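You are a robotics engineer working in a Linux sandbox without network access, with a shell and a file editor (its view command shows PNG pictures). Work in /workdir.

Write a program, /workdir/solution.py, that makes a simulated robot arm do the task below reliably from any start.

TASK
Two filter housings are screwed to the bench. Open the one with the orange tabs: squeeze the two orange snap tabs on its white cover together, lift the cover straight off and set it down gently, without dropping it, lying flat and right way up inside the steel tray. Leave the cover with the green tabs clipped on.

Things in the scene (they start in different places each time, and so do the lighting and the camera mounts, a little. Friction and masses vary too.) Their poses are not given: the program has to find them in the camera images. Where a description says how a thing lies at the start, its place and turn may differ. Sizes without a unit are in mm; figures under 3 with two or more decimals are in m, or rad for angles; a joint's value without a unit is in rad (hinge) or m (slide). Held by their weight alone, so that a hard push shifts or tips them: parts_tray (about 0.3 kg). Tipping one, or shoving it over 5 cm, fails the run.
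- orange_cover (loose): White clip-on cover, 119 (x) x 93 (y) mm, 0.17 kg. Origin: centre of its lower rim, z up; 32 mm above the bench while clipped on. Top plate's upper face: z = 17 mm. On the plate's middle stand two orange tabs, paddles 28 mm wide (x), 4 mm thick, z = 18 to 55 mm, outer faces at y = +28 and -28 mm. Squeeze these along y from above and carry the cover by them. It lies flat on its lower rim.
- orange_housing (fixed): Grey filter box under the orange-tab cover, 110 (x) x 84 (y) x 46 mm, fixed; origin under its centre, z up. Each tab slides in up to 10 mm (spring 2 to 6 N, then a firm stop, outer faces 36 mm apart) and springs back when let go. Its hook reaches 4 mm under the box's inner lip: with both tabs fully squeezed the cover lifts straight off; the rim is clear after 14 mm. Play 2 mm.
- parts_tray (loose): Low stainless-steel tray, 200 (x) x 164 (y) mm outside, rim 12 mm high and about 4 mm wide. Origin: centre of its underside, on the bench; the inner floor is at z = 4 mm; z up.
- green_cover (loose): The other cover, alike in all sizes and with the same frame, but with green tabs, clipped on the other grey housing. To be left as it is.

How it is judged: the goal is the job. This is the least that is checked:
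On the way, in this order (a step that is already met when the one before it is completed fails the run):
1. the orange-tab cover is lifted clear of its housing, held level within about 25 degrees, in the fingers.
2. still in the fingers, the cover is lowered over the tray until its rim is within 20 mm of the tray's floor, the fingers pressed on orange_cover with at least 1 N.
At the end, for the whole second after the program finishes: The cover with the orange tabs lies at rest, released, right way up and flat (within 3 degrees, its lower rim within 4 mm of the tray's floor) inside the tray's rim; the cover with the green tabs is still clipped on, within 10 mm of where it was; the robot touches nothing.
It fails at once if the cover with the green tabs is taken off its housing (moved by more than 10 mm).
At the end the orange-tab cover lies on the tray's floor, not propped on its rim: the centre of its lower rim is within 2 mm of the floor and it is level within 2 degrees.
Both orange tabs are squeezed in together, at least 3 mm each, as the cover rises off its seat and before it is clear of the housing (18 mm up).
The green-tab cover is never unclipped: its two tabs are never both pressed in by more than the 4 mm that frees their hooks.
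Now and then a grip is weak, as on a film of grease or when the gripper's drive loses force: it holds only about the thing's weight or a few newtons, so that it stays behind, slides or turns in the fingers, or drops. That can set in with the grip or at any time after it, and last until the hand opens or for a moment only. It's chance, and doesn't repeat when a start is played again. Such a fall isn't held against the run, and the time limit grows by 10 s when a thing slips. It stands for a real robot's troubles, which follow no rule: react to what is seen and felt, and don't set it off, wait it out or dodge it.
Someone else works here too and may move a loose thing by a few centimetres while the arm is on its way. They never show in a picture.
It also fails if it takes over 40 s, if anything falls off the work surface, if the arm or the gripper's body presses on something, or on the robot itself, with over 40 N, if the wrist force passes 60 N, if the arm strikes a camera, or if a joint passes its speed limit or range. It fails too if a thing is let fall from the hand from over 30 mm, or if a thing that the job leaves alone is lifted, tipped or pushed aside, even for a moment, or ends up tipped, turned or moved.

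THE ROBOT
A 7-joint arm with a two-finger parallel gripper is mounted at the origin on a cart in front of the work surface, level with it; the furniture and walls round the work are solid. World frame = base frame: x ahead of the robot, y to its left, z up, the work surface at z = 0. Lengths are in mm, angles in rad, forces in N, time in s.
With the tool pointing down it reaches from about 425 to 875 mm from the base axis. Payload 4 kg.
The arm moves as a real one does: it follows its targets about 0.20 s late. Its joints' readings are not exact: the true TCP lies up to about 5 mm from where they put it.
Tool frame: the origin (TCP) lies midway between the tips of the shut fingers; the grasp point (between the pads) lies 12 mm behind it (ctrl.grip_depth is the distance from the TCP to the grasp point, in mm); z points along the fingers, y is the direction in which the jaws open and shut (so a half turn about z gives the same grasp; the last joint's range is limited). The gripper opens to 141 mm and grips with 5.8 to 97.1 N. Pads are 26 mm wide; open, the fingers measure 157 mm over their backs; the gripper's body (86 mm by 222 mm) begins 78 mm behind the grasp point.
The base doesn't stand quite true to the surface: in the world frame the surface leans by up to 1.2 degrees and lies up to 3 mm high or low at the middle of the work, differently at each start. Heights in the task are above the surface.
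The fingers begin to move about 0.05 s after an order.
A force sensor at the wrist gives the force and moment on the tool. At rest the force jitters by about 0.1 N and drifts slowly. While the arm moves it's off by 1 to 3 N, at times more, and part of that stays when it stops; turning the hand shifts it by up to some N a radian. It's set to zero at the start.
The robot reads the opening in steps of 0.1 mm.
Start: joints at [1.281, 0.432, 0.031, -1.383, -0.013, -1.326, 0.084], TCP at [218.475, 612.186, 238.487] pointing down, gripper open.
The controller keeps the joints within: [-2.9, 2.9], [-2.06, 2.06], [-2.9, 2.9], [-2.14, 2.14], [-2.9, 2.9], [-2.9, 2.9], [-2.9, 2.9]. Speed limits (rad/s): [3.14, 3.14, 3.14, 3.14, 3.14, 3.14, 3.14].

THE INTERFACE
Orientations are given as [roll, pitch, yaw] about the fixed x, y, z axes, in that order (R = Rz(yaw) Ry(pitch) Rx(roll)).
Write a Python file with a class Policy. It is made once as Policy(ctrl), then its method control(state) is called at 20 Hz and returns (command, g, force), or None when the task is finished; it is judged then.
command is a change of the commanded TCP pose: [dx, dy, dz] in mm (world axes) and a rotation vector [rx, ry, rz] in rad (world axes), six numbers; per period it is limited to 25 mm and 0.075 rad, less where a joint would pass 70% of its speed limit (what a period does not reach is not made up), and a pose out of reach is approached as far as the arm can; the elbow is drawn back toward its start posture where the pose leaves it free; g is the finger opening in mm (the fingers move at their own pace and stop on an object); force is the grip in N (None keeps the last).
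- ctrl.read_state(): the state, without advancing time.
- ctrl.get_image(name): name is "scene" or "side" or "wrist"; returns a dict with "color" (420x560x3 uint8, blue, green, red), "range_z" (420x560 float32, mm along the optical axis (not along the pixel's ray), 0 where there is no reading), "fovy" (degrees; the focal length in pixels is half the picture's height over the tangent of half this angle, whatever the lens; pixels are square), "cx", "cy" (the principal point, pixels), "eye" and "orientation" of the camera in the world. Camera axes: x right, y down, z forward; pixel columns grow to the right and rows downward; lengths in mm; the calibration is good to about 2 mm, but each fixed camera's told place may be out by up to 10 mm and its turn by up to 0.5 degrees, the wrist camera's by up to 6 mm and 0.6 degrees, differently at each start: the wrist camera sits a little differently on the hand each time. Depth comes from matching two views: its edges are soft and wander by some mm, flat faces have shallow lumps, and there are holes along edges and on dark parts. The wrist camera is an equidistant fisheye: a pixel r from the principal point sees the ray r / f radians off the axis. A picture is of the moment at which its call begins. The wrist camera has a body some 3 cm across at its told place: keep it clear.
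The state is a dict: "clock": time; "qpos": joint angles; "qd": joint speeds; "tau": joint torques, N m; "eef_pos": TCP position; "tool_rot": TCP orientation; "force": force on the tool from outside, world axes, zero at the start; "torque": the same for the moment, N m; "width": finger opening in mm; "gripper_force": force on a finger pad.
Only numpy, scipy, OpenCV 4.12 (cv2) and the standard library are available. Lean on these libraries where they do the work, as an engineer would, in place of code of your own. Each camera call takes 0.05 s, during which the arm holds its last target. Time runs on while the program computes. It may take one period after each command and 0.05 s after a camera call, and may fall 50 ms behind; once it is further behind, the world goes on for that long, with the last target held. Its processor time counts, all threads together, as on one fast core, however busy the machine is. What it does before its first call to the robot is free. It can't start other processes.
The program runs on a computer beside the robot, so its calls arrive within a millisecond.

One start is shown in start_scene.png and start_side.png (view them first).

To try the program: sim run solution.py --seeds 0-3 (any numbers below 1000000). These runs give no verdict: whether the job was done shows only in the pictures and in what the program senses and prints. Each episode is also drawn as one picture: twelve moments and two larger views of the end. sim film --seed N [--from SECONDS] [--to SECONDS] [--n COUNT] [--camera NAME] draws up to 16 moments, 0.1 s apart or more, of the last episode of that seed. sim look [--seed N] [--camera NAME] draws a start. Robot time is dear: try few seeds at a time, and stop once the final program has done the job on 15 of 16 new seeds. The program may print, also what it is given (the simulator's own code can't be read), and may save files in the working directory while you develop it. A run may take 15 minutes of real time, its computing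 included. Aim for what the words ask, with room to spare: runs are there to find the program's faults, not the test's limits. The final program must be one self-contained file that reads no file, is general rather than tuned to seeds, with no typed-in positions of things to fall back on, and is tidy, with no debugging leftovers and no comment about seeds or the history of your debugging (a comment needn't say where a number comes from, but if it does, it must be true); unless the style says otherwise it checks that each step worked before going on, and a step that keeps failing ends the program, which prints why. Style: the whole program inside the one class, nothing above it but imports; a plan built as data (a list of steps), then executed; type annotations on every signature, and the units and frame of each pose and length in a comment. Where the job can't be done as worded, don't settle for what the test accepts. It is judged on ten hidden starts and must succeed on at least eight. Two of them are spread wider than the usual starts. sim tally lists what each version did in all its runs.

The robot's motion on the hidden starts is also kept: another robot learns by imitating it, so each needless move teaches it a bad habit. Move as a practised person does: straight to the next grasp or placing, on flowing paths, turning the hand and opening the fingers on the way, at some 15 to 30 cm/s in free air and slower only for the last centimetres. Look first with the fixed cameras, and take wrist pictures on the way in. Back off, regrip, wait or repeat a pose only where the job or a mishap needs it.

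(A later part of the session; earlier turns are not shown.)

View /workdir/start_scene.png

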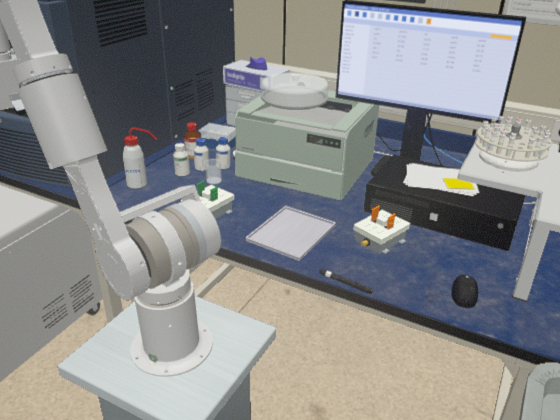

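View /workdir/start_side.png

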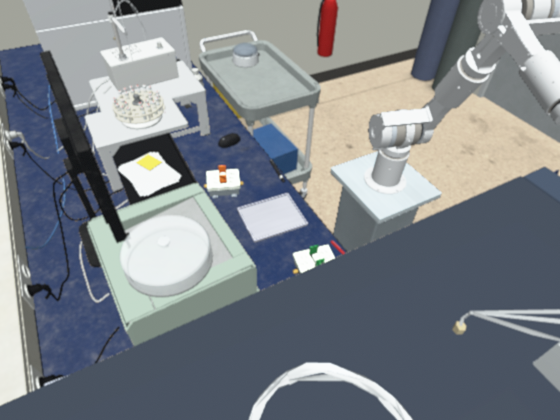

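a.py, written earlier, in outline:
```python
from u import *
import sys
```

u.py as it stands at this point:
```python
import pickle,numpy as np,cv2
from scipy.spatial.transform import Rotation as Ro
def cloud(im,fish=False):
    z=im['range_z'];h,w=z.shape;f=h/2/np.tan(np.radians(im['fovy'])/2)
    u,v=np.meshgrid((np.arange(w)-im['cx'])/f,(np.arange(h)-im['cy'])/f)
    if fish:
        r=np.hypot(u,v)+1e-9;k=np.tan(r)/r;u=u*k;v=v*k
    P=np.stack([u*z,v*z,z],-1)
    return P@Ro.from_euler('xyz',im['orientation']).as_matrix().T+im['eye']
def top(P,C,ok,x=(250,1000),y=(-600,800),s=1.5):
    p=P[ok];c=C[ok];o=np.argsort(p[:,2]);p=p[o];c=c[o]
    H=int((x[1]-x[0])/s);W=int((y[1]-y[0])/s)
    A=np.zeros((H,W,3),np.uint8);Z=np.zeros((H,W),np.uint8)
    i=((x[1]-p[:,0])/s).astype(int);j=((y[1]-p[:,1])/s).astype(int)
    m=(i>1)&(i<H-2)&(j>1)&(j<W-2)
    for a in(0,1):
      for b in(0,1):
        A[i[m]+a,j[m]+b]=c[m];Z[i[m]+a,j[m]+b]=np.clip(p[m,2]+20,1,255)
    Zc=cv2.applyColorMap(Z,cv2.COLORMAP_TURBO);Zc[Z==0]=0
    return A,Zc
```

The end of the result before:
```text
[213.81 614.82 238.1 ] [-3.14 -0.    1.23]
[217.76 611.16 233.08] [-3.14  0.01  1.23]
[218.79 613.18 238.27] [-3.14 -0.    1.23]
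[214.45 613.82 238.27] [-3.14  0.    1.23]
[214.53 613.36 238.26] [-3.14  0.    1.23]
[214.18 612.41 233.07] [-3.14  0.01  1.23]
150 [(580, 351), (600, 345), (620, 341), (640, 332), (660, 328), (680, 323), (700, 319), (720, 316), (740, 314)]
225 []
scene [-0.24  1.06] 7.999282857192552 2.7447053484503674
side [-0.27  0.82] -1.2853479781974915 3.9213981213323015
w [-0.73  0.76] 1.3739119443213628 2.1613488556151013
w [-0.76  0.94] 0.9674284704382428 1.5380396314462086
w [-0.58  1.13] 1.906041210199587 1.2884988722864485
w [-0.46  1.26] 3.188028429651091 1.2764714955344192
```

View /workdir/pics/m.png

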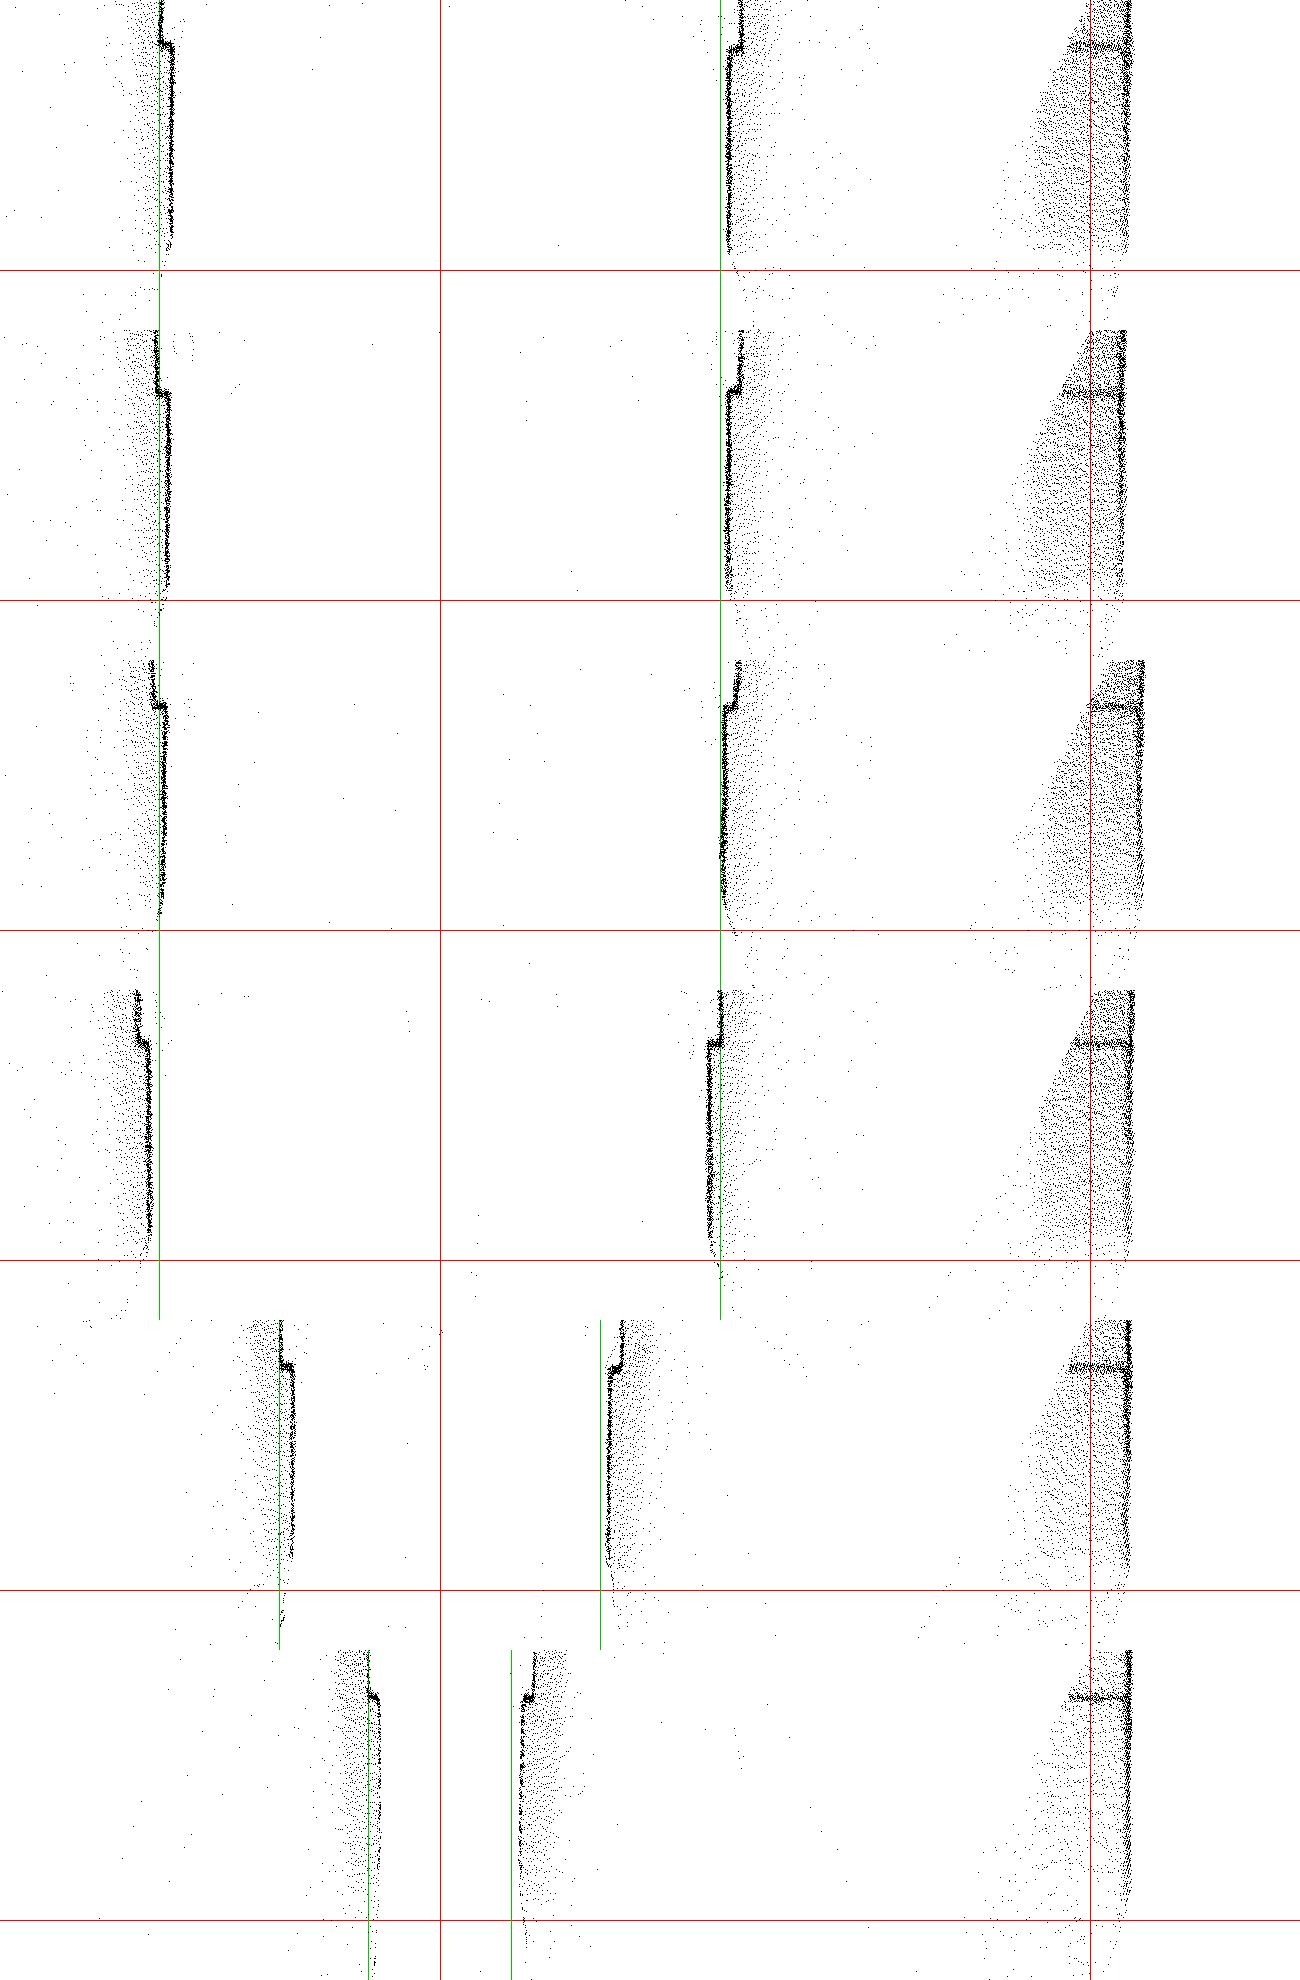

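```bash
cd /workdir; cat > solution.py <<'E'
from collections import deque
from types import SimpleNamespace
from typing import Any, Callable, Generator, Optional

import cv2
import numpy as np
from scipy.optimize import least_squares
from scipy.spatial.transform import Rotation


class Policy:
    """Unclips the orange-tab cover and lays it in the steel tray.

    Units: mm, rad, s, N. A pose is a 4x4 matrix (translation in mm), in the
    world frame unless its comment names another. The cover's frame has its
    origin at the centre of its lower rim; the tray's frame here has its origin
    at the centre of its inner floor. Both have x along the long side and z up.
    """

    Array = np.ndarray
    View = SimpleNamespace  # one picture with its 3-D points, see _look
    Order = tuple[np.ndarray, float, float]  # TCP change, opening (mm), grip (N)
    Action = Generator[Order, None, Optional[str]]  # returns None, or what went wrong

    UP = np.array([0.0, 0.0, 1.0])  # world frame

    # Cover, mm in the cover's frame.
    COVER_HALF = np.array([59.5, 46.5])
    PLATE_Z = 17.0
    PINCH_Z = 41.0  # where the grasp point goes, between the tabs
    SQUEEZED = 36.0  # across the tabs at their stops
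    # Tray, mm in the tray's frame.
    TRAY_HALF = np.array([100.0, 82.0])
    TRAY_WALL = 4.0
    TRAY_BASE_Z = -4.0
    TRAY_RIM_Z = 8.0
    # Hand, mm in the tool frame.
    BODY_CENTRE = np.array([0.0, 0.0, -190.0])  # box round the gripper's body and mount
    BODY_HALF = np.array([43.0, 111.0, 100.0])
    PAD_FRONT_X = 10.5  # the fingers' face toward the wrist camera
    OPEN = 82.0  # finger opening that clears the free tabs
    SHUT = 20.0  # ordered opening; the tabs stop the fingers earlier
    GRIP = 30.0  # N
    # Motion.
    PERIOD = 0.05  # s
    LAG = 0.2  # s by which the arm trails its targets
    SPEED = 250.0  # mm/s in free air
    ACCEL = 600.0  # mm/s^2
    BRAKE = 170.0  # mm/s^2
    TURN_RATE = 1.1  # rad/s
    LIFT_SPEED = 60.0  # mm/s
    TOUCH_SPEED = 18.0  # mm/s
    INNER_RADIUS = 430.0  # mm from the base axis that paths stay outside
    LOOK_EVERY = 0.35  # s between wrist pictures on the way
    BUMP = 14.0  # N of unexpected force that stops a move
    TRIES = 4  # failures of one step that end the program

    def __init__(self, ctrl: Any) -> None:
        self.ctrl = ctrl
        # Each step: its name, its action, and the step to go on with if it fails.
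        self.plan: list[tuple[str, Callable[[], Policy.Action], str]] = [
            ("survey", self._survey, "survey"),
            ("find cover", self._find_cover, "find cover"),
            ("reach", self._reach, "find cover"),
            ("squeeze", self._squeeze, "find cover"),
            ("lift", self._lift, "find cover"),
            ("carry", self._carry, "find cover"),
            ("set down", self._set_down, "find cover"),
            ("release", self._release, "release"),
            ("inspect", self._inspect, "find cover"),
        ]
        self.program = self._execute()
        self.rng = np.random.default_rng(0)
        self.rays: dict[str, np.ndarray] = {}  # per camera: pixel rays, camera frame, z = 1
        self.state: dict[str, Any] = {}

        self.cover: Optional[np.ndarray] = None  # pose
        self.tray: Optional[np.ndarray] = None  # pose
        self.held = np.eye(4)  # the gripped cover's pose in the tool frame
        self.clutter = np.empty((0, 3))  # tall things seen from the wrist, mm, world frame
        self.mount_error = np.zeros(3)  # wrist camera's told minus true place, mm, tool frame
        self.looked_at = -np.inf  # s, time of the last wrist picture
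        self.parked = True

        self.aim = np.eye(4)  # TCP pose being asked for
        self.velocity = np.zeros(3)  # of the aim, mm/s, world frame
        self.sent = np.zeros(3)  # first TCP reading plus all commands, mm, world frame
        self.trail: deque[tuple[float, np.ndarray]] = deque(maxlen=12)  # (time, sent)
        self.offset = np.zeros(3)  # TCP reading minus sent, once settled, mm, world frame
        self.dt = self.PERIOD  # s between the last two commands
        self.opening = self.OPEN  # mm

    def control(self, state: dict[str, Any]) -> Optional[Order]:
        self.state = state
        return next(self.program, None)

    def _execute(self) -> Generator[Order, None, None]:
        """Runs the plan, going back where a step fails."""
        self.aim = self._tool()
        self.sent = self.aim[:3, 3].copy()
        names = [name for name, _, _ in self.plan]
        failures = dict.fromkeys(names, 0)
        index = 0
        while index < len(self.plan):
            name, action, fallback = self.plan[index]
            problem = yield from action()
            if problem is None:
                index += 1
                continue
            failures[name] += 1
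            print(f"{self.state['clock']:.1f} s, {name}: {problem}")
            if failures[name] >= self.TRIES:
                print(f"Stopped: '{name}' failed {self.TRIES} times.")
                return
            index = names.index(fallback)
        print("Done: the orange-tab cover lies in the tray.")

    # ------------------------------------------------------------------ steps

    def _survey(self) -> Action:
        """Finds the tray, and the cover if it is in sight, from the fixed cameras."""
        for camera in ("scene", "side"):
            if self.tray is None or self.cover is None:
                view = self._look(camera)
                if self.tray is None:
                    self.tray = self._see_tray(view, None)
                if self.cover is None:
                    self.cover = self._see_cover(view)
        if self.tray is None:
            yield from self._hold(0.2)
            return "the tray is not in sight"
        self._calibrate(self._look("wrist"))
        return None

    def _find_cover(self) -> Action:
        """Makes sure that the cover's place is known and the open fingers can get to it."""
        if self.parked and self.cover is not None:
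            return None

        def spotted() -> Optional[str]:
            if self._picture_due():
                self.cover = self._see_cover(self._look("wrist"))
            return None if self.cover is None else "spotted"

        if self.parked:
            # Hidden from the fixed cameras: the wrist camera looks on the way to the tray.
            height = self.aim[2, 3] - self.tray[2, 3]  # mm
            lookout = self._upright(self.tray @ self._pose([0, 0, height])) @ self._pose(
                [0, 0, 0], [np.pi, 0, 0])
            yield from self._travel(lambda: lookout, spotted)
        else:
            # After a mishap: open, and rise until the cover is in view below.
            self.opening = self.OPEN
            yield from self._hold(1.0, lambda: self.state["width"] > self.OPEN - 15)
            rise = max(self.tray[2, 3] + 130.0 - self.aim[2, 3], 30.0)  # mm
            yield from self._slide(self.UP * rise, 150.0)
            yield from self._hold(self.LAG)
            self.cover = None
        for camera in ("wrist", "scene", "side"):
            if self.cover is None:
                self.cover = self._see_cover(self._look(camera))
        return None if self.cover is not None else "no upright orange-tab cover is in sight"

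    def _reach(self) -> Action:
        """Brings the open fingers down astride the tabs, steering by the wrist camera."""
        grasp = self._grasp()
        sightings = 0

        def steer() -> Optional[str]:
            nonlocal grasp, sightings
            distance = np.linalg.norm(grasp[:3, 3] - self.aim[:3, 3])  # mm
            if 15 < distance < 500 and self._picture_due():
                view = self._look("wrist")
                self._note_clutter(view)
                cover = self._see_cover(view)
                if cover is not None:
                    self.cover = cover
                    sightings += 1
                grasp = self._grasp()
            if distance < 45 and not sightings:
                return "the wrist camera has not seen the cover"
            return None

        self.opening = self.OPEN
        problem = yield from self._travel(
            lambda: grasp, steer, axis=self.cover[:3, 2], straight=32.0, arch=95.0)
        if problem:
            return problem
        yield from self._hold(0.5, lambda: self._tracking_error() < 3.0)
        return None if self._tracking_error() < 6.0 else "the hand did not get to the tabs"

    def _squeeze(self) -> Action:
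        """Presses both tabs to their stops, giving way sideways so that they share the load."""
        rest = self.state["force"].copy()
        jaw_axis = self.aim[:3, 1]  # world frame
        self.opening = self.SHUT
        deadline = self.state["clock"] + 1.5
        while self.state["clock"] < deadline:
            side_force = (self.state["force"] - rest) @ jaw_axis
            excess = side_force - np.clip(side_force, -2.0, 2.0)
            yield self._order(self._shifted(jaw_axis * np.clip(0.05 * excess, -0.5, 0.5)), False)
            if self.state["width"] < self.SQUEEZED - 4:
                return "the fingers missed the tabs"
            firm = self.state["gripper_force"] > self.GRIP / 2
            if firm and self.state["width"] < self.SQUEEZED + 1.5 and abs(side_force) < 6.0:
                self.held = np.linalg.inv(self._tool()) @ self.cover
                self.held[1, 3] = 0.0  # the jaws centre the tabs
                return None
        return f"the tabs did not go in (opening {self.state['width']:.1f} mm)"

    def _lift(self) -> Action:
        """Draws the cover straight up and checks that it came along."""
        seat = self.aim[:3, 3].copy()  # TCP, mm, world frame
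        rest = self.state["force"].copy()

        def snagged() -> Optional[str]:
            if np.linalg.norm(self.state["force"] - rest) > 1.5 * self.BUMP:
                return "the cover is caught"
            if self.state["width"] > self.SQUEEZED + 8:
                return "the tabs sprang back"
            return "the cover stayed behind" if self._empty() else None

        axis = self.cover[:3, 2]
        problem = yield from self._slide(axis * 30.0, self.LIFT_SPEED, snagged, stop=False)
        slip = 0.0  # mm that the cover has sunk in the fingers
        if problem is None:
            before = self.held
            self._check_hold(self._look("wrist"))
            slip = self.held[2, 3] - before[2, 3]
            if slip < 7.0:
                return None
            problem = f"the cover slid {slip:.0f} mm in the fingers"
        if not self._empty():
            # Put it back before the fingers open.
            yield from self._slide(seat + axis * slip - self.aim[:3, 3], self.LIFT_SPEED, self._feeler(6.0))
        return problem

    def _carry(self) -> Action:
        """Takes the cover to just above the tray's floor, watching both of them."""
        def target() -> np.ndarray:
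            cover = self._tool() @ self.held
            place = self.tray
            if place[:3, 0] @ cover[:3, 0] < 0:
                place = place @ self._pose([0, 0, 0], [0, 0, np.pi])
            return place @ self._pose([0, 0, 5.0]) @ np.linalg.inv(self.held)

        goal = target()

        def steer() -> Optional[str]:
            nonlocal goal
            if self._empty():
                return "the cover dropped"
            if np.linalg.norm(goal[:3, 3] - self.aim[:3, 3]) > 8 and self._picture_due():
                view = self._look("wrist")
                self._check_hold(view)
                tray = self._see_tray(view, self.tray)
                if tray is not None:
                    self.tray = tray
                goal = target()
            return None

        distance = np.linalg.norm((goal[:3, 3] - self.aim[:3, 3])[:2])  # mm
        problem = yield from self._travel(
            lambda: goal, steer, straight=14.0, arch=min(55.0, 10.0 + 0.3 * distance),
            end_speed=self.TOUCH_SPEED)
        if problem and not self._empty():
            yield from self._slide(-self.UP * 80.0, 1.5 * self.TOUCH_SPEED, self._feeler(4.0))
        return problem

    def _set_down(self) -> Action:
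        """Lowers the cover until the tray is felt to bear it."""
        touched = self._feeler(3.0)
        felt = yield from self._slide(
            -self.UP * 20.0, self.TOUCH_SPEED, lambda: "dropped" if self._empty() else touched())
        height = (np.linalg.inv(self.tray) @ self._tool() @ self.held)[2, 3]  # mm, tray frame
        if felt == "touched":
            # Take back the travel that the arm has not made yet.
            yield self._order(self._shifted(self.UP * self.TOUCH_SPEED * self.LAG), False)
        return None if height < 15.0 else f"the cover stopped {height:.0f} mm above the floor"

    def _release(self) -> Action:
        """Opens the fingers and withdraws them upward."""
        self.opening = self.OPEN
        yield from self._hold(1.0, lambda: self.state["width"] > 62.0)
        if self.state["width"] <= 62.0:
            return "the fingers did not open"
        yield from self._slide(self.UP * 70.0, 160.0)
        return None

    def _inspect(self) -> Action:
        """Checks that the cover lies level inside the tray's rim."""
        view = self._look("wrist")
        cover, tray = self._see_cover(view), self._see_tray(view, self.tray)
        if cover is None:
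            return "the cover is not in sight"
        if tray is not None:
            self.tray = tray
        lying = np.linalg.inv(self.tray) @ cover  # tray frame
        extent = np.abs(lying[:2, 3]) + np.abs(lying[:2, :2]) @ self.COVER_HALF  # mm
        if np.any(extent > self.TRAY_HALF - self.TRAY_WALL) or lying[2, 2] < np.cos(0.06):
            return "the cover does not lie flat inside the rim"
        yield from self._hold(self.PERIOD)
        return None

    # --------------------------------------------------------------- grasping

    def _grasp(self) -> Array:
        """TCP pose on the tabs, leaning about the jaw axis if the hand's body needs room."""
        cover = self._upright(self.cover)
        near = self.clutter[np.linalg.norm(self.clutter - cover[:3, 3], axis=1) < 330]
        best, best_room = cover, -np.inf
        for lean in np.radians([0, -5, 5, -10, 10, -15, 15, -20, 20, -25, 25, -30, 30]):
            grasp = (cover @ self._pose([0, 0, self.PINCH_Z], [np.pi, lean, 0])
                     @ self._pose([0, 0, self.ctrl.grip_depth]))
            room = np.inf  # mm between the body and the clutter on the way down
            for rise in (0.0, 30.0, 60.0):
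                local = self._into(grasp, near - self.UP * rise) - self.BODY_CENTRE
                gaps = self._box_distance(local, self.BODY_HALF)
                room = min(room, gaps.min(initial=np.inf))
            if room > best_room:
                best, best_room = grasp, room
            if room > 12.0:
                break
        return best

    def _upright(self, pose: Array) -> Array:
        """The pose, or its half turn about z, with x pointing away from the robot."""
        if pose[:2, 0] @ self.tray[:2, 3] < 0:
            return pose @ self._pose([0, 0, 0], [0, 0, np.pi])
        return pose

    def _empty(self) -> bool:
        return self.state["width"] < self.SQUEEZED - 4

    def _feeler(self, limit: float) -> Callable[[], Optional[str]]:
        """A watcher that reports when the upward force has grown by `limit` N."""
        recent: deque[float] = deque(maxlen=8)

        def feel() -> Optional[str]:
            recent.append(self.state["force"][2])
            return "touched" if recent[-1] - np.median(recent) > limit else None

        return feel

    def _check_hold(self, view: View) -> None:
        """Updates the cover's pose in the hand if the picture shows that it has shifted."""
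        expected = view.tool @ self.held
        cover = self._fit_cover(view, (expected @ [0, 0, self.PLATE_Z, 1])[:3], expected)
        if cover is None:
            return
        change = np.linalg.inv(expected) @ cover  # cover frame
        turn = Rotation.from_matrix(change[:3, :3]).magnitude()
        if np.linalg.norm(change[:3, 3]) > 3.0 or turn > 0.06:
            self.held = np.linalg.inv(view.tool) @ cover

    # ----------------------------------------------------------------- motion

    def _order(self, aim: Array, free: bool = True) -> Order:
        """The command that moves the aim to a pose. In `free` air, slow moves trim the offset."""
        now = self.state["clock"]
        if self.trail:
            self.dt = float(np.clip(now - self.trail[-1][0], self.PERIOD, 2 * self.PERIOD))
        if free and len(self.trail) == self.trail.maxlen and np.linalg.norm(self.velocity) < 140:
            times, points = zip(*self.trail)
            due = [np.interp(now - self.LAG, times, axis) for axis in np.transpose(points)]
            self.offset += 0.15 * (self.state["eef_pos"] - due - self.offset)
        move = self._capped(aim[:3, 3] - self.offset - self.sent, 25.0)
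        turn = Rotation.from_matrix(aim[:3, :3] @ self.aim[:3, :3].T).as_rotvec()
        self.sent = self.sent + move
        self.trail.append((now, self.sent))
        self.aim = aim
        return np.concatenate([move, turn]), self.opening, self.GRIP

    def _elapsed(self) -> float:
        """Time (s) that the next command has to cover: a picture may have taken a period."""
        if not self.trail:
            return self.PERIOD
        return float(np.clip(self.state["clock"] - self.trail[-1][0], self.PERIOD, 2 * self.PERIOD))

    def _hold(self, limit: float, done: Callable[[], bool] = lambda: False) -> Action:
        """Keeps the aim until `done`, for at most `limit` s."""
        self.velocity = np.zeros(3)
        deadline = self.state["clock"] + limit - 1e-6
        while self.state["clock"] < deadline and not done():
            yield self._order(self.aim, False)
        return None

    def _slide(self, shift: Array, top_speed: float,
               watch: Callable[[], Optional[str]] = lambda: None, stop: bool = True) -> Action:
        """Moves straight by `shift` (mm, world frame), or until `watch` reports something."""
        left = float(np.linalg.norm(shift))
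        direction = shift / max(left, 1e-9)
        speed = max(0.0, self.velocity @ direction)
        report = None
        while left > 1e-6 and not (report := watch()):
            speed = min(top_speed, speed + self.ACCEL * self.PERIOD)
            if stop:
                speed = min(speed, np.sqrt(self.ACCEL * left))
            step = min(left, speed * self.PERIOD)
            left -= step
            self.velocity = direction * speed
            yield self._order(self._shifted(direction * step), False)
        if stop or report:
            self.velocity = np.zeros(3)
        return report

    def _travel(self, goal: Callable[[], Array], watch: Callable[[], Optional[str]],
                axis: Array = UP, straight: float = 0.0, arch: float = 0.0,
                end_speed: float = 0.0) -> Action:
        """Follows one curve to the pose `goal()`, which may change on the way.

        The last `straight` mm run down `axis` (world frame), and the hand has
        finished turning before them. Ends early when `watch` reports something.
        """
        path = self._route(goal()[:3, 3], axis, straight, arch)  # points ahead, mm, world frame
        speed = float(np.linalg.norm(self.velocity))
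        forces: deque[np.ndarray] = deque(maxlen=20)
        while True:
            forces.append(self.state["force"])
            if np.linalg.norm(forces[-1] - forces[0]) > self.BUMP:
                self.velocity = np.zeros(3)
                yield self._order(self._shifted(self._capped(
                    self.state["eef_pos"] - self.aim[:3, 3], 20.0)), False)
                return "the hand met something"
            if report := watch():
                return report
            target = goal()
            along = self._arc_length(path)
            blend = np.clip(along / max(along[-1] - straight, min(along[-1], 15.0), 1e-6), 0, 1)
            path = path + np.outer(blend**2 * (3 - 2 * blend), target[:3, 3] - path[-1])
            along = self._arc_length(path)
            left = along[-1]

            turn = Rotation.from_matrix(target[:3, :3] @ self.aim[:3, :3].T).as_rotvec()
            turn_per_mm = np.linalg.norm(turn) / max(left - 1.5 * straight, 15.0)
            allowed = min(self.SPEED, self.TURN_RATE / max(turn_per_mm, 1e-9),
                          np.sqrt(end_speed**2 + 2 * self.BRAKE * left) - self.BRAKE * self.PERIOD)
            dt = self._elapsed()
            speed = max(np.clip(allowed, speed - 1.5 * self.ACCEL * dt, speed + self.ACCEL * dt),
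                        end_speed, 10.0)
            step = min(speed * dt, left, 24.0)
            point = np.array([np.interp(step, along, coordinate) for coordinate in path.T])
            share = min(step / max(left - 1.5 * straight, 15.0), 0.5)
            aim = np.eye(4)
            aim[:3, :3] = Rotation.from_rotvec(self._capped(turn * share, 0.074)).as_matrix() @ self.aim[:3, :3]
            aim[:3, 3] = point
            self.velocity = (point - path[0]) * speed / max(step, 1e-6)
            self.parked = False
            yield self._order(aim)
            if step >= left:
                return None
            path = np.vstack([point, path[along > step + 1e-6], path[-1]])

    def _route(self, end: Array, axis: Array, straight: float, arch: float) -> Array:
        """Points (mm, world frame) from the aim to `end`: a Bezier curve, then straight in."""
        start = self.aim[:3, 3]
        entry = end + axis * straight
        distance = np.linalg.norm(entry - start)
        lead = self._capped(self.velocity * 0.35, distance / 3)
        if self.parked:
            # The parked hand is close to the furniture, so it leaves drawn in toward the base.
            inward = -start * [1, 1, 0] / np.linalg.norm(start[:2])
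            side = np.sign(np.cross(inward, entry - start)[2])
            lead = Rotation.from_rotvec(self.UP * side * 0.7).apply(inward) * distance / 3
        t = np.linspace(0, 1, 120)[:, None]
        curve = ((1 - t)**3 * start + 3 * (1 - t)**2 * t * (start + lead)
                 + 3 * (1 - t) * t**2 * (entry + axis * min(arch, distance / 2)) + t**3 * entry)
        # Bow it outward where it would fold the elbow too far.
        radius = np.linalg.norm(curve[:, :2], axis=1)
        nearest = radius.argmin()
        bow = min(self.INNER_RADIUS, radius[0], radius[-1]) - radius[nearest]
        curve[:, :2] += np.sin(np.pi * t)**2 * bow * curve[nearest, :2] / radius[nearest]
        return np.vstack([curve, np.linspace(entry, end, 20)[1:]])

    def _tool(self) -> Array:
        """The TCP's pose as the joints read it."""
        return self._pose(self.state["eef_pos"], self.state["tool_rot"])

    def _shifted(self, shift: Array) -> Array:
        """The aim moved by `shift` (mm, world frame)."""
        return self._pose(shift) @ self.aim

    def _tracking_error(self) -> float:
        return float(np.linalg.norm(self.state["eef_pos"] - self.aim[:3, 3]))

    # ------------------------------------------------------------- perception

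    def _picture_due(self) -> bool:
        return self.state["clock"] - self.looked_at >= self.LOOK_EVERY - 1e-6

    def _look(self, camera: str) -> View:
        """Takes a picture. `points`, `eye` (mm) and `rays` of the result are in the world frame."""
        self.state = self.ctrl.read_state()
        tool = self._tool()
        image = self.ctrl.get_image(camera)
        depth = image["range_z"]
        if camera not in self.rays:
            rows, cols = np.indices(depth.shape)
            focal = depth.shape[0] / 2 / np.tan(np.radians(image["fovy"]) / 2)
            x, y = (cols - image["cx"]) / focal, (rows - image["cy"]) / focal
            angle = np.hypot(x, y) + 1e-9
            scale = np.tan(angle) / angle if camera == "wrist" else 1.0
            self.rays[camera] = np.dstack([x * scale, y * scale, np.ones_like(x)]).astype(np.float32)
        eye = np.array(image["eye"], float)
        if camera == "wrist":
            eye -= tool[:3, :3] @ self.mount_error
            self.looked_at = self.state["clock"]
        rays = cv2.transform(self.rays[camera], Rotation.from_euler("xyz", image["orientation"]).as_matrix())
        points = rays * depth[..., None] + eye.astype(np.float32)
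        radius = np.hypot(points[..., 0], points[..., 1])
        blue, green, red = cv2.split(image["color"])
        view = SimpleNamespace(
            close=camera == "wrist", tool=tool, width=self.state["width"], eye=eye, rays=rays,
            depth=depth, points=points, valid=(depth > 0) & (radius > 280) & (radius < 950),
            hsv=cv2.cvtColor(image["color"], cv2.COLOR_BGR2HSV),
            whiteness=cv2.min(cv2.min(blue, green), red))
        self.state = self.ctrl.read_state()
        return view

    def _calibrate(self, view: View) -> None:
        """Measures the wrist camera's mounting error from where it sees the two pads."""
        local = self._into(view.tool, view.points[(view.depth > 120) & (view.depth < 230)])
        local = local[(local[:, 2] > -45) & (local[:, 2] < -12) & (np.abs(local[:, 0]) < 25)]
        errors = []  # mm, tool frame
        for side in (-1, 1):
            finger = local[np.abs(local[:, 1] - side * view.width / 2) < 18]
            if len(finger) < 80:
                return
            inner = side * np.percentile(side * finger[:, 1], 25)
            front = np.median(finger[side * (finger[:, 1] - inner) > 2.0, 0])
            errors.append([front - self.PAD_FRONT_X, inner - side * view.width / 2, 0.0])
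        self.mount_error = np.clip(np.nan_to_num(np.mean(errors, axis=0)), -8.0, 8.0)

    def _note_clutter(self, view: View) -> None:
        """Remembers whatever stands high enough to meet the gripper's body."""
        roughness = cv2.morphologyEx(view.depth, cv2.MORPH_GRADIENT, np.ones((3, 3), np.uint8))
        tall = view.valid & (roughness < 8) & (view.points[..., 2] > self.tray[2, 3] + 100)
        points = view.points[::2, ::2][tall[::2, ::2]]
        local = self._into(view.tool, points)
        own = (np.abs(local[:, 0]) < 60) & (np.abs(local[:, 1]) < 125) & (local[:, 2] < 15)
        near = np.linalg.norm(points - self.cover[:3, 3], axis=1) < 330
        cells = np.round(np.vstack([self.clutter, points[near & ~own]]) / 4.0)  # 4 mm grid
        _, first = np.unique(cells @ [1e6, 1e3, 1.0], return_index=True)
        self.clutter = cells[first] * 4.0

    def _see_cover(self, view: View) -> Optional[Array]:
        """Pose of the white plate that has two orange tabs standing on it."""
        orange = cv2.inRange(view.hsv, (6, 130, 60), (21, 255, 255)) > 0
        orange &= view.valid & (view.points[..., 2] > -10) & (view.points[..., 2] < 150)
        points = view.points[orange]
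        for blob in self._blobs(orange, 4, 6):
            tabs = points[np.linalg.norm(points - np.median(view.points[blob], axis=0), axis=1) < 70]
            if len(tabs) < 6:
                continue
            cover = self._fit_cover(view, tabs.mean(axis=0) - self.UP * 18.0, None)
            if cover is None:
                continue
            x, y, z = self._into(cover, tabs).T  # mm, cover frame
            on_tab = (np.abs(x) < 24) & (np.abs(y) < 42) & (z > self.PLATE_Z - 2)
            if on_tab.mean() > 0.5:
                return cover
        return None

    def _fit_cover(self, view: View, seed: Array, prior: Optional[Array]) -> Optional[Array]:
        """Pose of the cover whose plate's centre is near `seed` (mm, world frame)."""
        distance = cv2.transform(np.square(view.points - seed.astype(np.float32)), np.ones((1, 3)))
        white = view.valid & (view.hsv[..., 1] < 80) & (view.whiteness > 70)
        tolerance = 2.5 if view.close else 9.0  # mm
        plane = self._fit_plane(view.points[white & (distance < 52**2)], tolerance, 0.75)
        if plane is None:
            return None
        if not view.close:
            plane = self._pose(plane[:3, 3])
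        height = self._height(view, plane)
        plate = white & (np.abs(height) < tolerance) & (distance < 110**2)
        if plate.sum() < 60:
            return None
        plate &= view.whiteness > 0.75 * np.median(view.whiteness[plate])
        below = self._grown((view.depth > 0) & (height < -tolerance - 3), 2)
        for blob in self._blobs(plate, 1, 60):
            top = self._fit_rectangle(view, blob, below, plane, self.COVER_HALF, [0.0], prior)
            if top is not None:
                return top @ self._pose([0, 0, -self.PLATE_Z])
        return None

    def _see_tray(self, view: View, prior: Optional[Array]) -> Optional[Array]:
        """Pose of the tray: a bright rectangle of its size lying on the darker bench."""
        low = view.valid & (np.abs(view.points[..., 2]) < 35)
        if prior is not None:
            low &= np.hypot(view.points[..., 0] - prior[0, 3], view.points[..., 1] - prior[1, 3]) < 240
        if low.sum() < 500:
            return None
        bright = view.whiteness > np.percentile(view.whiteness[low], 25) + 50
        bench = self._fit_plane(view.points[low & ~bright], 2.0 if view.close else 6.0, 0.06)
        if bench is None:
            return None
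        height = self._height(view, bench)
        slack = 3.0 if view.close else 10.0  # mm
        flat = low & (height > -slack) & (height < self.TRAY_RIM_Z - self.TRAY_BASE_Z + slack)
        beside = self._grown(flat & ~bright, 1)
        floor = bench @ self._pose([0, 0, -self.TRAY_BASE_Z])
        for blob in self._blobs(flat & bright, 3, 300):
            tray = self._fit_rectangle(
                view, blob, beside, floor, self.TRAY_HALF, [self.TRAY_BASE_Z, self.TRAY_RIM_Z], prior)
            if tray is not None:
                return tray
        return None

    def _fit_plane(self, points: Array, tolerance: float, max_tilt: float) -> Optional[Array]:
        """A pose whose xy plane holds most `points` (mm, world frame) within `tolerance` mm."""
        if len(points) < 40:
            return None
        points = points[self.rng.integers(len(points), size=800)].astype(float)
        a, b, c = points[:300].reshape(3, 100, 3)
        normals = np.cross(b - a, c - a)
        normals /= np.linalg.norm(normals, axis=1, keepdims=True) + 1e-9
        inliers = np.abs(normals @ points.T - np.sum(normals * a, axis=1)[:, None]) < tolerance
        votes = inliers.sum(axis=1) * (np.abs(normals[:, 2]) > np.cos(max_tilt))
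        if votes.max() < 150:
            return None
        keep = inliers[votes.argmax()]
        for _ in range(3):
            centre = points[keep].mean(axis=0)
            normal = np.linalg.svd(points[keep] - centre, full_matrices=False)[2][2]
            keep = np.abs((points - centre) @ normal) < tolerance
        plane = self._pose(centre)
        plane[:3, :3] = Rotation.align_vectors(normal * np.sign(normal[2]), self.UP)[0].as_matrix()
        return plane

    def _fit_rectangle(self, view: View, blob: Array, outside: Array, plane: Array, half: Array,
                       levels: list[float], prior: Optional[Array]) -> Optional[Array]:
        """Pose in `plane` of a rectangular slab whose outline matches the pixels of `blob`.

        Only the outline within the `outside` mask counts; the rest may be a
        hiding edge. `half` is the half size and `levels` are the heights of the
        slab's faces (mm, plane's frame). Three sides must be seen, or two
        adjacent ones if a `prior` pose tells the long side from the short.
        """
        contour = max(cv2.findContours(blob.astype(np.uint8), cv2.RETR_EXTERNAL,
                                       cv2.CHAIN_APPROX_NONE)[0], key=len)[:, 0]
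        contour = contour[::1 + len(contour) // 200]
        edge = outside[contour[:, 1], contour[:, 0]]
        if edge.sum() < 20:
            return None
        eye = self._into(plane, view.eye)
        rays = view.rays[contour[:, 1], contour[:, 0]] @ plane[:3, :3]
        # Outline on each face, as x + iy in mm, plane's frame: (faces, points).
        hits = np.array([(eye + rays * (z - eye[2]) / rays[:, 2:]) @ [1, 1j, 0] for z in levels])

        def misfit(centre: Any, yaw: Any) -> np.ndarray:
            local = (hits - centre) * np.exp(-1j * yaw)
            gap = np.maximum(np.abs(local.real) - half[0], np.abs(local.imag) - half[1]).min(axis=-2)
            return np.where(edge, gap, np.maximum(gap, 0))

        # Coarse: at each yaw, butt the rectangle against each corner of the outline's extent.
        yaws = np.radians(np.arange(-90, 90, 3))
        if prior is not None:
            long_side = prior[:3, 0] @ plane[:3, :3]
            yaws = np.arctan2(long_side[1], long_side[0]) + np.radians(np.arange(-30, 31, 3))
        turned = hits.mean(axis=0) * np.exp(-1j * yaws)[:, None]
        xs = np.percentile(turned.real, [3, 97], axis=1) + [[half[0]], [-half[0]]]
        ys = np.percentile(turned.imag, [3, 97], axis=1) + [[half[1]], [-half[1]]]
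        centres = ((xs[:, None] + 1j * ys[None]) * np.exp(1j * yaws)).ravel()
        yaws = np.tile(yaws, 4)
        best = np.minimum(np.abs(misfit(centres[:, None, None], yaws[:, None, None])), 12).sum(axis=1).argmin()
        fit = least_squares(lambda p: misfit(p[0] + 1j * p[1], p[2]),
                            [centres[best].real, centres[best].imag, yaws[best]],
                            loss="soft_l1", x_scale=[1, 1, 0.02], max_nfev=12)
        x, y, yaw = fit.x

        good = np.abs(fit.fun) < (3.5 if view.close else 9.0)
        local = (hits.mean(axis=0)[good & edge] - (x + 1j * y)) * np.exp(-1j * yaw)
        nearest_side = np.argmax([local.real - half[0], -local.real - half[0],
                                  local.imag - half[1], -local.imag - half[1]], axis=0)
        seen = np.bincount(nearest_side, minlength=4) >= 6
        enough = seen[:2].any() and seen[2:].any() and (prior is not None or seen.sum() >= 3)
        if not enough or good[edge].mean() < 0.75:
            return None
        return plane @ self._pose([x, y, 0], [0, 0, yaw])

    # ---------------------------------------------------------------- helpers

    @staticmethod
    def _pose(position: Any, angles: Any = (0.0, 0.0, 0.0)) -> Array:
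        """Pose from a position (mm) and roll, pitch, yaw (rad) in its parent frame."""
        pose = np.eye(4)
        pose[:3, :3] = Rotation.from_euler("xyz", angles).as_matrix()
        pose[:3, 3] = position
        return pose

    @staticmethod
    def _into(pose: Array, points: Array) -> Array:
        """World `points` (mm) in the frame of `pose`."""
        return (points - pose[:3, 3]) @ pose[:3, :3]

    @staticmethod
    def _height(view: View, plane: Array) -> Array:
        """Each pixel's height (mm) above the xy plane of a pose."""
        return cv2.transform(view.points, np.linalg.inv(plane)[2:3])

    @staticmethod
    def _box_distance(points: Array, half: Array) -> Array:
        """Signed distance (mm) of points, in a box's own frame, from its surface."""
        excess = np.abs(points) - half
        return np.linalg.norm(np.maximum(excess, 0), axis=1) + np.minimum(excess.max(axis=1), 0)

    @staticmethod
    def _arc_length(path: Array) -> Array:
        return np.concatenate([[0.0], np.cumsum(np.linalg.norm(np.diff(path, axis=0), axis=1))])

    @staticmethod
    def _capped(vector: Array, limit: float) -> Array:
        return vector * min(1.0, limit / max(np.linalg.norm(vector), 1e-9))

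    @staticmethod
    def _grown(mask: Array, pixels: int) -> Array:
        return cv2.dilate(mask.astype(np.uint8), np.ones((2 * pixels + 1,) * 2, np.uint8)) > 0

    @staticmethod
    def _blobs(mask: Array, count: int, min_pixels: int) -> list[Array]:
        """Masks of the largest connected patches, largest first."""
        _, labels, stats, _ = cv2.connectedComponentsWithStats(mask.astype(np.uint8))
        areas = stats[1:, cv2.CC_STAT_AREA]
        return [labels == i + 1 for i in np.argsort(-areas)[:count] if areas[i] >= min_pixels]
E
cat > off.py <<'E'
from u import *
import time,sys
from solution import Policy
np.set_printoptions(precision=1,suppress=True,linewidth=150)
class C:
    grip_depth=11.5
    def read_state(s):return s.d['st']
    def get_image(s,n):return s.d[n]
def f(T): return 'None' if T is None else str(np.r_[T[:3,3],Ro.from_matrix(T[:3,:3]).as_euler('xyz',degrees=True)])
if __name__=='__main__':
  cv2.setNumThreads(1)
  c=C()
  for n in range(6):
    p=Policy(c);c.d=pickle.load(open(f'd/s{n}.pk','rb'))
    for k in('scene','side'):
        t=time.process_time();v=p._look(k);a=p._see_cover(v);b=p._see_tray(v,None);print(n,k,f(a),f(b),round(time.process_time()-t,3))
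    p._calibrate(p._look('wrist'));print(p.mount_error)
  L,S=pickle.load(open('d/ex.pk','rb'))
  p=Policy(c);c.d=pickle.load(open(f'd/s0.pk','rb'));p.tray=p._see_tray(p._look('scene'),None);p._calibrate(p._look('wrist'))
  for l in L:
    c.d=l;t=time.process_time();v=p._look('wrist');a=p._see_cover(v);t1=time.process_time();b=p._see_tray(v,p.tray);t2=time.process_time()
    g=None
    if a is not None:p.cover=a;p._note_clutter(v);g=p._grasp()
    print(l['st']['clock'],f(a),f(b),f(g),len(p.clutter),np.array([t1-t,t2-t1,time.process_time()-t2])*1000)
E
OMP_NUM_THREADS=1 OPENBLAS_NUM_THREADS=1 python3 off.py
```

```text
0 scene None [505.8  60.7  13.    1.    0.4  -3.6] 0.116
0 side None [504.4  70.7   3.6   0.9   0.3  -3.3] 0.053
[-1.3  2.5  0. ]
1 scene [562.3 248.6  38.4   0.    0.  -29.9] [533.3  23.1   3.7   1.3  -0.5  -2.2] 0.064
1 side None [548.3  20.9  -4.2   1.2  -0.2  -1.8] 0.068
[-2.5  2.   0. ]
2 scene [ 469.4 -274.9   28.4    0.     0.    15.8] [464.2  48.9  -1.6  -0.   -1.4   2.6] 0.062
2 side [ 479.1 -270.3   38.1    0.     0.    19.7] [456.9  41.1   7.8  -0.2  -1.2   3.2] 0.052
[1.9 1.  0. ]
3 scene [ 459.9 -157.6   32.8    0.     0.    67.4] [544.1  14.6   4.3   0.2   0.8  -6.5] 0.062
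3 side None [537.2   9.9   3.5  -0.2   0.8  -4.9] 0.042
[-0.7 -2.7  0. ]
4 scene [559.7 188.2  29.1   0.    0.  -45.5] [469.2   6.6   4.6  -0.4   0.8  -5.1] 0.055
4 side [570.9 185.5  30.8   0.    0.  -43. ] [471.1  -7.    5.   -0.2   1.   -5.2] 0.059
[3.3 1.  0. ]
5 scene [ 532.  -377.9   24.5    0.     0.   -13.3] [505.1  91.8   1.8   0.8   0.    2.6] 0.056
5 side [ 546.9 -378.1   19.4    0.     0.   -12.2] [504.4  82.8   1.7   1.1  -0.3   3.3] 0.053
[6.  2.7 0. ]
0.3 None None None 0 [30.4  6.4  0. ]
0.7 None None None 0 [71.4 12.6  0. ]
1.1 [467.  369.3  38.1   0.6   0.8  -5.1] [502.6  67.8   5.6   0.7   0.8  -3.1] [ 469.4  368.8   67.7 -179.4   -9.2   -5.2] 625 [29.6 19.7  6.9]
1.5 [467.9 369.3  38.6   0.6   0.9  -5.6] [503.   68.    5.9   0.8   0.8  -2.9] [ 470.3  368.7   68.3 -179.4   -9.1   -5.7] 1682 [29.4 18.1  8.5]
2.0 [470.5 370.1  39.1   1.    0.7  -5.1] [503.4  68.1   5.9   0.9   0.8  -2.6] [ 472.8  369.4   68.8 -179.    -9.3   -5.3] 3176 [24.  18.7 11.6]
2.4 [469.8 369.1  39.3   0.8   0.8  -4.2] [503.8  68.    5.8   0.9   0.8  -2.7] [ 472.1  368.5   68.9 -179.2   -9.2   -4.3] 3952 [30.1 19.1 13.6]
2.55 [469.7 369.   39.3   0.8   0.7  -5.2] [504.1  67.7   5.6   1.    0.8  -2.6] [ 472.   368.3   68.9 -179.1   -9.3   -5.4] 4358 [30.8 20.2 14.9]
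3.05 [470.  368.4  39.3   0.9   0.7  -5.1] [504.3  67.4   5.3   1.    0.8  -2.7] [ 472.3  367.7   68.9 -179.1   -9.3   -5.2] 4652 [34.9 20.2 15.7]
3.25 [469.9 368.9  39.4   0.9   0.8  -5.6] [504.2  67.5   5.5   1.    0.8  -2.8] [ 472.2  368.2   69.  -179.1   -9.2   -5.8] 4754 [29.9 21.2 14.4]
3.75 [469.1 368.4  39.5   0.7   1.   -3.2] [504.2  67.6   5.6   1.    0.7  -2.5] [ 471.6  367.9   69.1 -179.3   -9.    -3.3] 4865 [33.  19.2 13.1]
3.95 [468.7 368.2  39.6   1.    0.9  -3.9] [504.2  68.    5.8   1.    0.7  -2.6] [ 471.1  367.5   69.2 -178.9   -9.1   -4.1] 5297 [27.1 19.4 15.5]
4.45 [468.3 369.   40.    1.1   0.6  -5.6] [504.   68.9   6.2   1.    0.8  -2.5] [ 470.5  368.2   69.6 -178.8   -9.4   -5.8] 6047 [30.7 18.2 15. ]
4.85 [469.2 368.9  40.7   1.    0.9  -5.5] [503.6  69.3   6.6   1.    0.7  -2.5] [ 471.6  368.1   70.3 -179.    -9.1   -5.7] 6483 [30.3 18.3 14.9]
5.25 [468.9 368.9  41.5   1.    0.7  -5. ] [503.4  70.    7.1   1.1   0.6  -2.9] [ 471.3  368.1   71.2 -179.    -9.3   -5.2] 6517 [27.5 17.2 14.4]
5.65 [469.2 366.5  42.4   1.4   0.6  -3.4] [503.5  70.7   7.7   1.2   0.6  -2.8] [ 470.4  365.7   71.9 -178.6   -4.4   -3.6] 6517 [29.4 18.5 10.9]
5.8 [468.9 365.2  42.7   1.4   0.6  -5. ] [503.9  70.8   8.1   1.2   0.5  -2.9] [ 471.2  364.3   72.3 -178.6   -9.4   -5.3] 6543 [31.3 20.8 16.1]
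6.3 None [503.3  70.5   8.5   1.2   0.5  -2.7] None 6543 [74.7 18.9  0.5]
6.5 None [503.5  70.5   8.6   1.2   0.5  -2.7] None 6543 [68.3 18.9  0.6]
```

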